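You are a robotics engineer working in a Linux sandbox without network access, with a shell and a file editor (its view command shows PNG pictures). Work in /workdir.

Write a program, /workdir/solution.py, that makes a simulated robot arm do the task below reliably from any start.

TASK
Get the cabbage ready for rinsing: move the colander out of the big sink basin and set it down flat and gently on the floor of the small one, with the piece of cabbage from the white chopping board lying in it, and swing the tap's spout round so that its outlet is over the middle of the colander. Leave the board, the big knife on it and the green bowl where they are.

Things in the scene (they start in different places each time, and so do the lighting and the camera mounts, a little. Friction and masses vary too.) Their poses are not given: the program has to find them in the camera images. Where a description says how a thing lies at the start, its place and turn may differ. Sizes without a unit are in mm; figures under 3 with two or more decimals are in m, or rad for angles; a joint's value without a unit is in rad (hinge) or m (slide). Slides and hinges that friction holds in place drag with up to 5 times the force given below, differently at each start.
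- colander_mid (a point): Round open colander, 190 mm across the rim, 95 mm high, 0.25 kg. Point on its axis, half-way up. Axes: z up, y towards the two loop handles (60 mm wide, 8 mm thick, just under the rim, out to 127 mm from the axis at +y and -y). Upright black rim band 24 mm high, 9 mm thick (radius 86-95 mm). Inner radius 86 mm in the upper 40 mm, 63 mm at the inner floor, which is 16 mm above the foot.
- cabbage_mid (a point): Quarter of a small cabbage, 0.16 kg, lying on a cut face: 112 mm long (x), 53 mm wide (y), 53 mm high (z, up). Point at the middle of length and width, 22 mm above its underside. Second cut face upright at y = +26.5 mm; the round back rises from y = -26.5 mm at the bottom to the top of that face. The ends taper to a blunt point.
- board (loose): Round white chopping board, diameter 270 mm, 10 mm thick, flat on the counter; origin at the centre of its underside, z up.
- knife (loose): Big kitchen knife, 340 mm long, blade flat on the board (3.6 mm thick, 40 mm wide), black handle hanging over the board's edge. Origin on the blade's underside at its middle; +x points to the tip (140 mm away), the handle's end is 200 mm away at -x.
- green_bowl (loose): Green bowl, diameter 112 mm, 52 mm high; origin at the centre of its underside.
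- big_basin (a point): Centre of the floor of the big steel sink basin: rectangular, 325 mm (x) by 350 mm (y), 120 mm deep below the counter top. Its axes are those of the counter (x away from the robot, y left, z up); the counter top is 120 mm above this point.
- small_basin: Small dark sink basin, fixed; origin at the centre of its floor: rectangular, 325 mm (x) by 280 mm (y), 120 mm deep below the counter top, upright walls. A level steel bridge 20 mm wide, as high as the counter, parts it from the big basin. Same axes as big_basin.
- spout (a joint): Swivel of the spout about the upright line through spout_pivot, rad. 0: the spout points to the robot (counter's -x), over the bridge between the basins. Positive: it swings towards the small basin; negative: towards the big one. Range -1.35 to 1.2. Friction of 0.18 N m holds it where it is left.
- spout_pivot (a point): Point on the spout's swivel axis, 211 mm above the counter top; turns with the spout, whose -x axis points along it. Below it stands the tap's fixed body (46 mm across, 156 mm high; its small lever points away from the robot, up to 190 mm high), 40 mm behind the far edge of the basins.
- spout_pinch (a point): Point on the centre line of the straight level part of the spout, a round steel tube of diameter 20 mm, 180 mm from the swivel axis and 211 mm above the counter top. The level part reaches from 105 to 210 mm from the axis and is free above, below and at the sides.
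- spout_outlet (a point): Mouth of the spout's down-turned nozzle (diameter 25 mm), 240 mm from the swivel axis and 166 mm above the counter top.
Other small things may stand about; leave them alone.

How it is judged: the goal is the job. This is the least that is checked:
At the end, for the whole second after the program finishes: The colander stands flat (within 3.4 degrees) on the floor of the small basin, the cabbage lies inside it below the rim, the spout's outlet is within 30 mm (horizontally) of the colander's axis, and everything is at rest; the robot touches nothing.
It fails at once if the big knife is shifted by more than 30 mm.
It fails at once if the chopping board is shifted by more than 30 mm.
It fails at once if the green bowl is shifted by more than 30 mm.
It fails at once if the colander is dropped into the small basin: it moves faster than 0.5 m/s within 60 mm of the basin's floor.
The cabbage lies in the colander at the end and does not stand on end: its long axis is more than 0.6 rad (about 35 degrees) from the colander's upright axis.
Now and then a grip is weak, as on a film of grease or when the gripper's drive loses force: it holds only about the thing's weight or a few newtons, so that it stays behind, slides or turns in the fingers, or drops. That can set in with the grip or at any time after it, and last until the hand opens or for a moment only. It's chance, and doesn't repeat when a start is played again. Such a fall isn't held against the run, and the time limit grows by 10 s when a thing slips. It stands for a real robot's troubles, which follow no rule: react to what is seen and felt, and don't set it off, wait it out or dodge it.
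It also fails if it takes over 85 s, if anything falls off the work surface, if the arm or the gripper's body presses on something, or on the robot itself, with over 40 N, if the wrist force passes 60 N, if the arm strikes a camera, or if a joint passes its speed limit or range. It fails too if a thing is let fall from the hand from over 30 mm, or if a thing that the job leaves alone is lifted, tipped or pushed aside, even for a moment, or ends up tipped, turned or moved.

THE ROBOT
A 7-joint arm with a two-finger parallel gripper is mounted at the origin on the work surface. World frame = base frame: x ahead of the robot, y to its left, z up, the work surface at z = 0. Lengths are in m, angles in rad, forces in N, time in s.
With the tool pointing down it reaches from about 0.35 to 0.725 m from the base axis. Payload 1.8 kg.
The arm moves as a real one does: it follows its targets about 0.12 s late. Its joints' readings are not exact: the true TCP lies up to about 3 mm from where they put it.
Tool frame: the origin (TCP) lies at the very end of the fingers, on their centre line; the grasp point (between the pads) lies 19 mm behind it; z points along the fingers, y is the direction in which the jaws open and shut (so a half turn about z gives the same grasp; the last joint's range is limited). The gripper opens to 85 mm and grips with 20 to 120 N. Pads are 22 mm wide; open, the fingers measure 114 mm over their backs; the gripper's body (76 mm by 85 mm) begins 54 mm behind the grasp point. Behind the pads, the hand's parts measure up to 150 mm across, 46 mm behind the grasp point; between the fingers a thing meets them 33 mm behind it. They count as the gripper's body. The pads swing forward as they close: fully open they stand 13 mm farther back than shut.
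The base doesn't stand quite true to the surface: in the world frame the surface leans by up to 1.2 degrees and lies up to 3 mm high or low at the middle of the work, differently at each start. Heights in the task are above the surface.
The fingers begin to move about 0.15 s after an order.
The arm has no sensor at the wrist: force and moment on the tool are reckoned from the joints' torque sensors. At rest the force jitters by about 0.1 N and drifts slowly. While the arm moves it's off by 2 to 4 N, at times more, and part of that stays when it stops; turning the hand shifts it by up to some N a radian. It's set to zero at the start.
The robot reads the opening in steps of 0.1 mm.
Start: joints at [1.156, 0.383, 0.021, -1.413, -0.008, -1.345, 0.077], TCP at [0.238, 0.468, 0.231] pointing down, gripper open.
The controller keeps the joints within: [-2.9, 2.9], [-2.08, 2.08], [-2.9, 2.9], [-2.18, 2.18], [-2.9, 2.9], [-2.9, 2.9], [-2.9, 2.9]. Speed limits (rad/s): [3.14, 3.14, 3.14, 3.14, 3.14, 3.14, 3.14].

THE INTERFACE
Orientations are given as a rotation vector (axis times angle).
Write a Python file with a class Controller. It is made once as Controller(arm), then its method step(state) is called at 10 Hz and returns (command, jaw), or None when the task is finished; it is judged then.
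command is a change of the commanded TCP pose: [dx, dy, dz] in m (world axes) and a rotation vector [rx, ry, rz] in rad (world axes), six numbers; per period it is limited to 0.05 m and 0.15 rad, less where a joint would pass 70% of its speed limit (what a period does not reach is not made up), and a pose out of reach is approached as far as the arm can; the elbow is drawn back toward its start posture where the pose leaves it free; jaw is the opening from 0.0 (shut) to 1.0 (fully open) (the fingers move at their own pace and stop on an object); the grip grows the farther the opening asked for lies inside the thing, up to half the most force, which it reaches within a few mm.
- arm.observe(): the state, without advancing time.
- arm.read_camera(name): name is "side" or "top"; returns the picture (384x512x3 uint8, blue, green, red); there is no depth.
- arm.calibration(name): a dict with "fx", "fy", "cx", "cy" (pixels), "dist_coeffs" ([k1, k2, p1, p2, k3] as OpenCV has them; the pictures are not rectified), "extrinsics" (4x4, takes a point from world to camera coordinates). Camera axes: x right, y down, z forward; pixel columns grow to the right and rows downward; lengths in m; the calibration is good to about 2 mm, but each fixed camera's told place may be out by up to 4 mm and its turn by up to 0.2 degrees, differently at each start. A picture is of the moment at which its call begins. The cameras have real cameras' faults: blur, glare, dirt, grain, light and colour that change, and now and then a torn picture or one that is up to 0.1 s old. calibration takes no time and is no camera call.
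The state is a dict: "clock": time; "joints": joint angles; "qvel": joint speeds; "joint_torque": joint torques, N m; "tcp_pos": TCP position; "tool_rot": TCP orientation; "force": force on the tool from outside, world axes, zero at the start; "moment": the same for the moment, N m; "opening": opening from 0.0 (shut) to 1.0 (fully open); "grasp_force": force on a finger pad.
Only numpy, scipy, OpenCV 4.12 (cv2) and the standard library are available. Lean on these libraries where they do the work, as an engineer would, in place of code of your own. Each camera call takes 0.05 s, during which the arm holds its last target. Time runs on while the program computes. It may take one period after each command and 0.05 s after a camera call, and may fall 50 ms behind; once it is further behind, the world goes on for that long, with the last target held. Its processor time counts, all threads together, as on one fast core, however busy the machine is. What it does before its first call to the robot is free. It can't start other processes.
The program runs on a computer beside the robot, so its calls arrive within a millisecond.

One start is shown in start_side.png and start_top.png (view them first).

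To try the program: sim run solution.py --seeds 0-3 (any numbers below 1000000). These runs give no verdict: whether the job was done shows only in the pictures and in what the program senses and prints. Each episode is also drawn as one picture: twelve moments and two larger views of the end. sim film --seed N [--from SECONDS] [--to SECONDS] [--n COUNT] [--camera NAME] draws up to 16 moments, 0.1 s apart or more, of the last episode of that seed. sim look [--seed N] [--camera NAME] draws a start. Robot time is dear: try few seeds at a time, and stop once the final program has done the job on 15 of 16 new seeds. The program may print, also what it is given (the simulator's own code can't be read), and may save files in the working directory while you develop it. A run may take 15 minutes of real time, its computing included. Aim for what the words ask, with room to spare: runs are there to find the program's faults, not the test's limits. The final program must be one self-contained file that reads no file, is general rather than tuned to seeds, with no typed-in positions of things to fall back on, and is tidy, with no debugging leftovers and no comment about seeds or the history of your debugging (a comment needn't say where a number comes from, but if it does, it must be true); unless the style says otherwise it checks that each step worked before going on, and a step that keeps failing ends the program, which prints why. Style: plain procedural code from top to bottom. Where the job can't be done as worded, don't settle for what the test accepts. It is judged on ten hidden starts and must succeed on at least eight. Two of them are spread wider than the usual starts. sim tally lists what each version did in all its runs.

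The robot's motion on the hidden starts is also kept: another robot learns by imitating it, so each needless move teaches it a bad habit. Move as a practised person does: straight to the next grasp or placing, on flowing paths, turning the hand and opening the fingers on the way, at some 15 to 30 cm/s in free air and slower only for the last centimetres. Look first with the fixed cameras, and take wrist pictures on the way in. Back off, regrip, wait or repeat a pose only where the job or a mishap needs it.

View /workdir/start_side.png

View /workdir/start_top.png

```bash
cd /workdir; ls -la; sim --help; sim run --help; sim look --help; sim film --help; nproc; python3 -V
```

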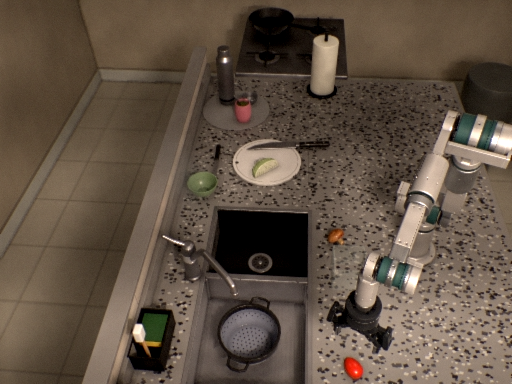

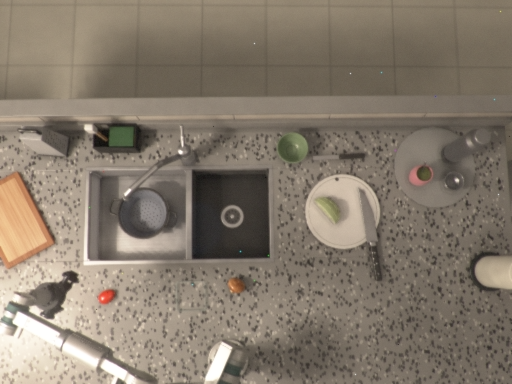

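```text
total 604
drwxr-xr-x  3 agent agent   4096 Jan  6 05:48 .
drwxr-xr-x 23 root  root    4096 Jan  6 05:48 ..
drwxr-xr-x  2 agent agent   4096 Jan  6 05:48 pics
-rw-r--r--  1 agent agent 326208 Jan  1  1970 start_side.png
-rw-r--r--  1 agent agent 275777 Jan  1  1970 start_top.png
usage: sim [-h] {run,look,film,tally} ...

positional arguments:
  {run,look,film,tally}

options:
  -h, --help            show this help message and exit
usage: sim run [-h] [--seeds SEEDS] [--film] program

positional arguments:
  program

options:
  -h, --help     show this help message and exit
  --seeds SEEDS
  --film
usage: sim look [-h] [--seed SEED] [--camera CAMERA]

options:
  -h, --help       show this help message and exit
  --seed SEED
  --camera CAMERA
usage: sim film [-h] [--seed SEED] [--from START] [--to STOP] [--n N]
                [--camera CAMERA]

options:
  -h, --help       show this help message and exit
  --seed SEED
  --from START
  --to STOP
  --n N
  --camera CAMERA
4
Python 3.13.15
```

```bash
cd /workdir; mkdir -p data; cat > cap.py <<'E'
import numpy as np, cv2, pickle, time, os
class Controller:
    def __init__(self, arm):
        self.arm=arm
    def step(self, s):
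        a=self.arm
        d={'state':s}
        for n in('side','top'):
            d[n]=[a.read_camera(n) for _ in range(3)]
            d['cal_'+n]=a.calibration(n)
        k=len(os.listdir('data'))
        pickle.dump(d,open('data/%03d.pkl'%k,'wb'))
        if k<2: print(k,s,d['cal_side'],d['cal_top'])
        return None
E
time sim run cap.py --seeds 0-1; ls data pics
```

```text
seed 0: ran (1.6 s)
  peaks (forces smoothed over 0.04 s; joint_speed as a share of its limit): {'wrist_N': 0.37, 'joint_speed': 0.02}
  printed:
    1 {'clock': 0.0, 'joints': array([ 1.15797662,  0.38907179,  0.02581801, -1.41355739,  0.00462976,
           -1.3422368 ,  0.07353067]), 'qvel': array([ 9.93955545e-03,  1.91740327e-03,  3.94980068e-04, -1.34908581e-03,
            2.97831211e-02,  4.04847313e-05,  1.26539097e-04]), 'joint_torque': array([-3.06089778e-01, -1.77839982e+01, -9.51167467e-01,  1.05909582e+01,
           -3.94684661e-01, -1.47283718e-01,  4.77310459e-03]), 'tcp_pos': array([0.23167101, 0.47200483, 0.22760918]), 'tool_rot': array([-2.66366799, -1.64718153,  0.01715551]), 'force': array([0., 0., 0.]), 'moment': array([-0.0019098 , -0.00123533, -0.00287264]), 'grasp_force': 0.0, 'opening': 1.0005386416861828} {'fx': 486.82666666666665, 'fy': 486.82666666666665, 'cx': 260.5133333333333, 'cy': 204.3, 'dist_coeffs': array([-0.0007,  0.    ,  0.    ,  0.    ,  0.    ]), 'extrinsics': array([[-0.99205723, -0.1251133 ,  0.01300481,  0.50754012],
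           [-0.09903462,  0.71313549, -0.69399561,  0.1904318 ],
           [ 0.07755389, -0.68977129, -0.71986177,  1.58948167],
           [ 0.        ,  0.        ,  0.        ,  1.        ]])} {'fx': 487.04, 'fy': 487.04, 'cx': 261.47333333333336, 'cy': 204.72666666666666, 'dist_coeffs': array([-0.0193,  0.    ,  0.    ,  0.    ,  0.    ]), 'extrinsics': array([[-0.00591811, -0.99993079, -0.01016811, -0.11104761],
           [-0.99312053,  0.00706637, -0.11688319,  0.53330969],
           [ 0.11694695,  0.00940643, -0.99309362,  1.69039638],
           [ 0.        ,  0.        ,  0.        ,  1.        ]])}
seed 1: ran (1.6 s)
  peaks (forces smoothed over 0.04 s; joint_speed as a share of its limit): {'wrist_N': 0.69, 'joint_speed': 0.02}
  printed:
    0 {'clock': 0.0, 'joints': array([ 1.15926908,  0.3833288 ,  0.02578187, -1.41364246,  0.00280567,
           -1.34628353,  0.08110473]), 'qvel': array([-0.00832623, -0.00183672, -0.00536061,  0.00144795,  0.00616351,
           -0.00111711,  0.00077223]), 'joint_torque': array([-6.07489800e-01, -2.22863695e+01, -1.04791994e+00,  1.08068983e+01,
           -3.49983704e-01,  1.52219017e-03,  4.65659748e-03]), 'tcp_pos': array([0.23106884, 0.47083156, 0.23065914]), 'tool_rot': array([-2.66903322, -1.63974867,  0.01340988]), 'force': array([0., 0., 0.]), 'moment': array([ 0.00283475, -0.00648579,  0.00191889]), 'grasp_force': 0.0, 'opening': 1.0005386416861828} {'fx': 486.82666666666665, 'fy': 486.82666666666665, 'cx': 260.5133333333333, 'cy': 204.3, 'dist_coeffs': array([-0.0007,  0.    ,  0.    ,  0.    ,  0.    ]), 'extrinsics': array([[-9.95706645e-01, -9.25576601e-02,  1.16466562e-03,
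             5.13472593e-01],
           [-6.70592563e-02,  7.12615374e-01, -6.98342599e-01,
             1.63186712e-01],
           [ 6.38069982e-02, -6.95422468e-01, -7.15762711e-01,
             1.61460245e+00],
           [ 0.00000000e+00,  0.00000000e+00,  0.00000000e+00,
             1.00000000e+00]])} {'fx': 487.04, 'fy': 487.04, 'cx': 261.47333333333336, 'cy': 204.72666666666666, 'dist_coeffs': array([-0.0193,  0.    ,  0.    ,  0.    ,  0.    ]), 'extrinsics': array([[-2.01631720e-02, -9.99795045e-01, -1.82034098e-03,
            -8.94077933e-02],
           [-9.94088449e-01,  2.02423002e-02, -1.06669603e-01,
             5.32886025e-01],
           [ 1.06684588e-01, -3.41217611e-04, -9.94292855e-01,
             1.71615220e+00],
           [ 0.00000000e+00,  0.00000000e+00,  0.00000000e+00,
             1.00000000e+00]])}
2 run
data:
000.pkl
001.pkl

pics:

real	0m7.926s
user	0m0.034s
sys	0m0.000s
```

```bash
cd /workdir; rm data/*; sed -i "s|k=len(os.listdir('data'))|k=int(abs(s['joints'].sum())*1e7)%100000|; s|%03d|%05d|; s|if k<2: print.*|print(k)|" cap.py; sim run cap.py --seeds 0-19 | grep -v -e peaks -e printed > cap.log; cat cap.log | paste - - ; ls pics; sim look --seed 3; sim tally
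```

```text
seed 0: ran (1.6 s)	    47673
seed 1: ran (1.6 s)	    76358
seed 2: ran (1.6 s)	    47941
seed 3: ran (1.6 s)	    15768
seed 4: ran (1.6 s)	    87926
seed 5: ran (1.6 s)	    14917
seed 6: ran (1.6 s)	    42193
seed 7: ran (1.6 s)	    52677
seed 8: ran (1.6 s)	    27897
seed 9: ran (1.6 s)	    25845
seed 10: ran (1.6 s)	    66527
seed 11: ran (1.6 s)	    85845
seed 12: ran (1.6 s)	    25173
seed 13: ran (1.6 s)	    86435
seed 14: ran (1.6 s)	    63245
seed 15: ran (1.6 s)	    93951
seed 16: ran (1.6 s)	    70999
seed 17: ran (1.6 s)	    76381
seed 18: ran (1.6 s)	    82400
seed 19: ran (1.6 s)	    68628
20 run	
picture: /workdir/pics/look_1.png
version 1, cap.py: 2 runs, on seeds 0-1; peak wrist force 1 N, highest fall 0 mm, largest shift of a thing to be left alone 0 mm
version 2, cap.py: 20 runs, on seeds 0-19; peak wrist force 1 N, highest fall 0 mm, largest shift of a thing to be left alone 0 mm
The program as it stands hasn't run.
```

```bash
cd /workdir; cat cap.log | paste - - | head -20 | awk '{gsub(":","",$2); printf "mv data/%05d.pkl data/s%d.pkl\n",$6,$2}' | sh; cat > mont.py <<'E'
import pickle,cv2,numpy as np
D=[pickle.load(open(f'data/s{i}.pkl','rb')) for i in range(20)]
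for n in('top','side'):
  for h in range(2):
    ims=[]
    for i in range(10*h,10*h+10):
        im=D[i][n][0]
        im=im[90:330,30:450] if n=='top' else im[100:384,110:410]
        im=cv2.resize(im,None,fx=1.5,fy=1.5,interpolation=cv2.INTER_CUBIC)
        cv2.putText(im,str(i),(5,20),0,.7,(0,0,255),2); ims.append(im)
    c=3 if n=='top' else 4
    while len(ims)%c: ims.append(ims[0]*0)
    cv2.imwrite(f'pics/m_{n}{h}.png',np.vstack([np.hstack(ims[j:j+c]) for j in range(0,len(ims),c)]))
E
python3 mont.py
```

View /workdir/pics/m_top0.png

View /workdir/pics/m_top1.png

View /workdir/pics/m_side0.png

View /workdir/pics/m_side1.png

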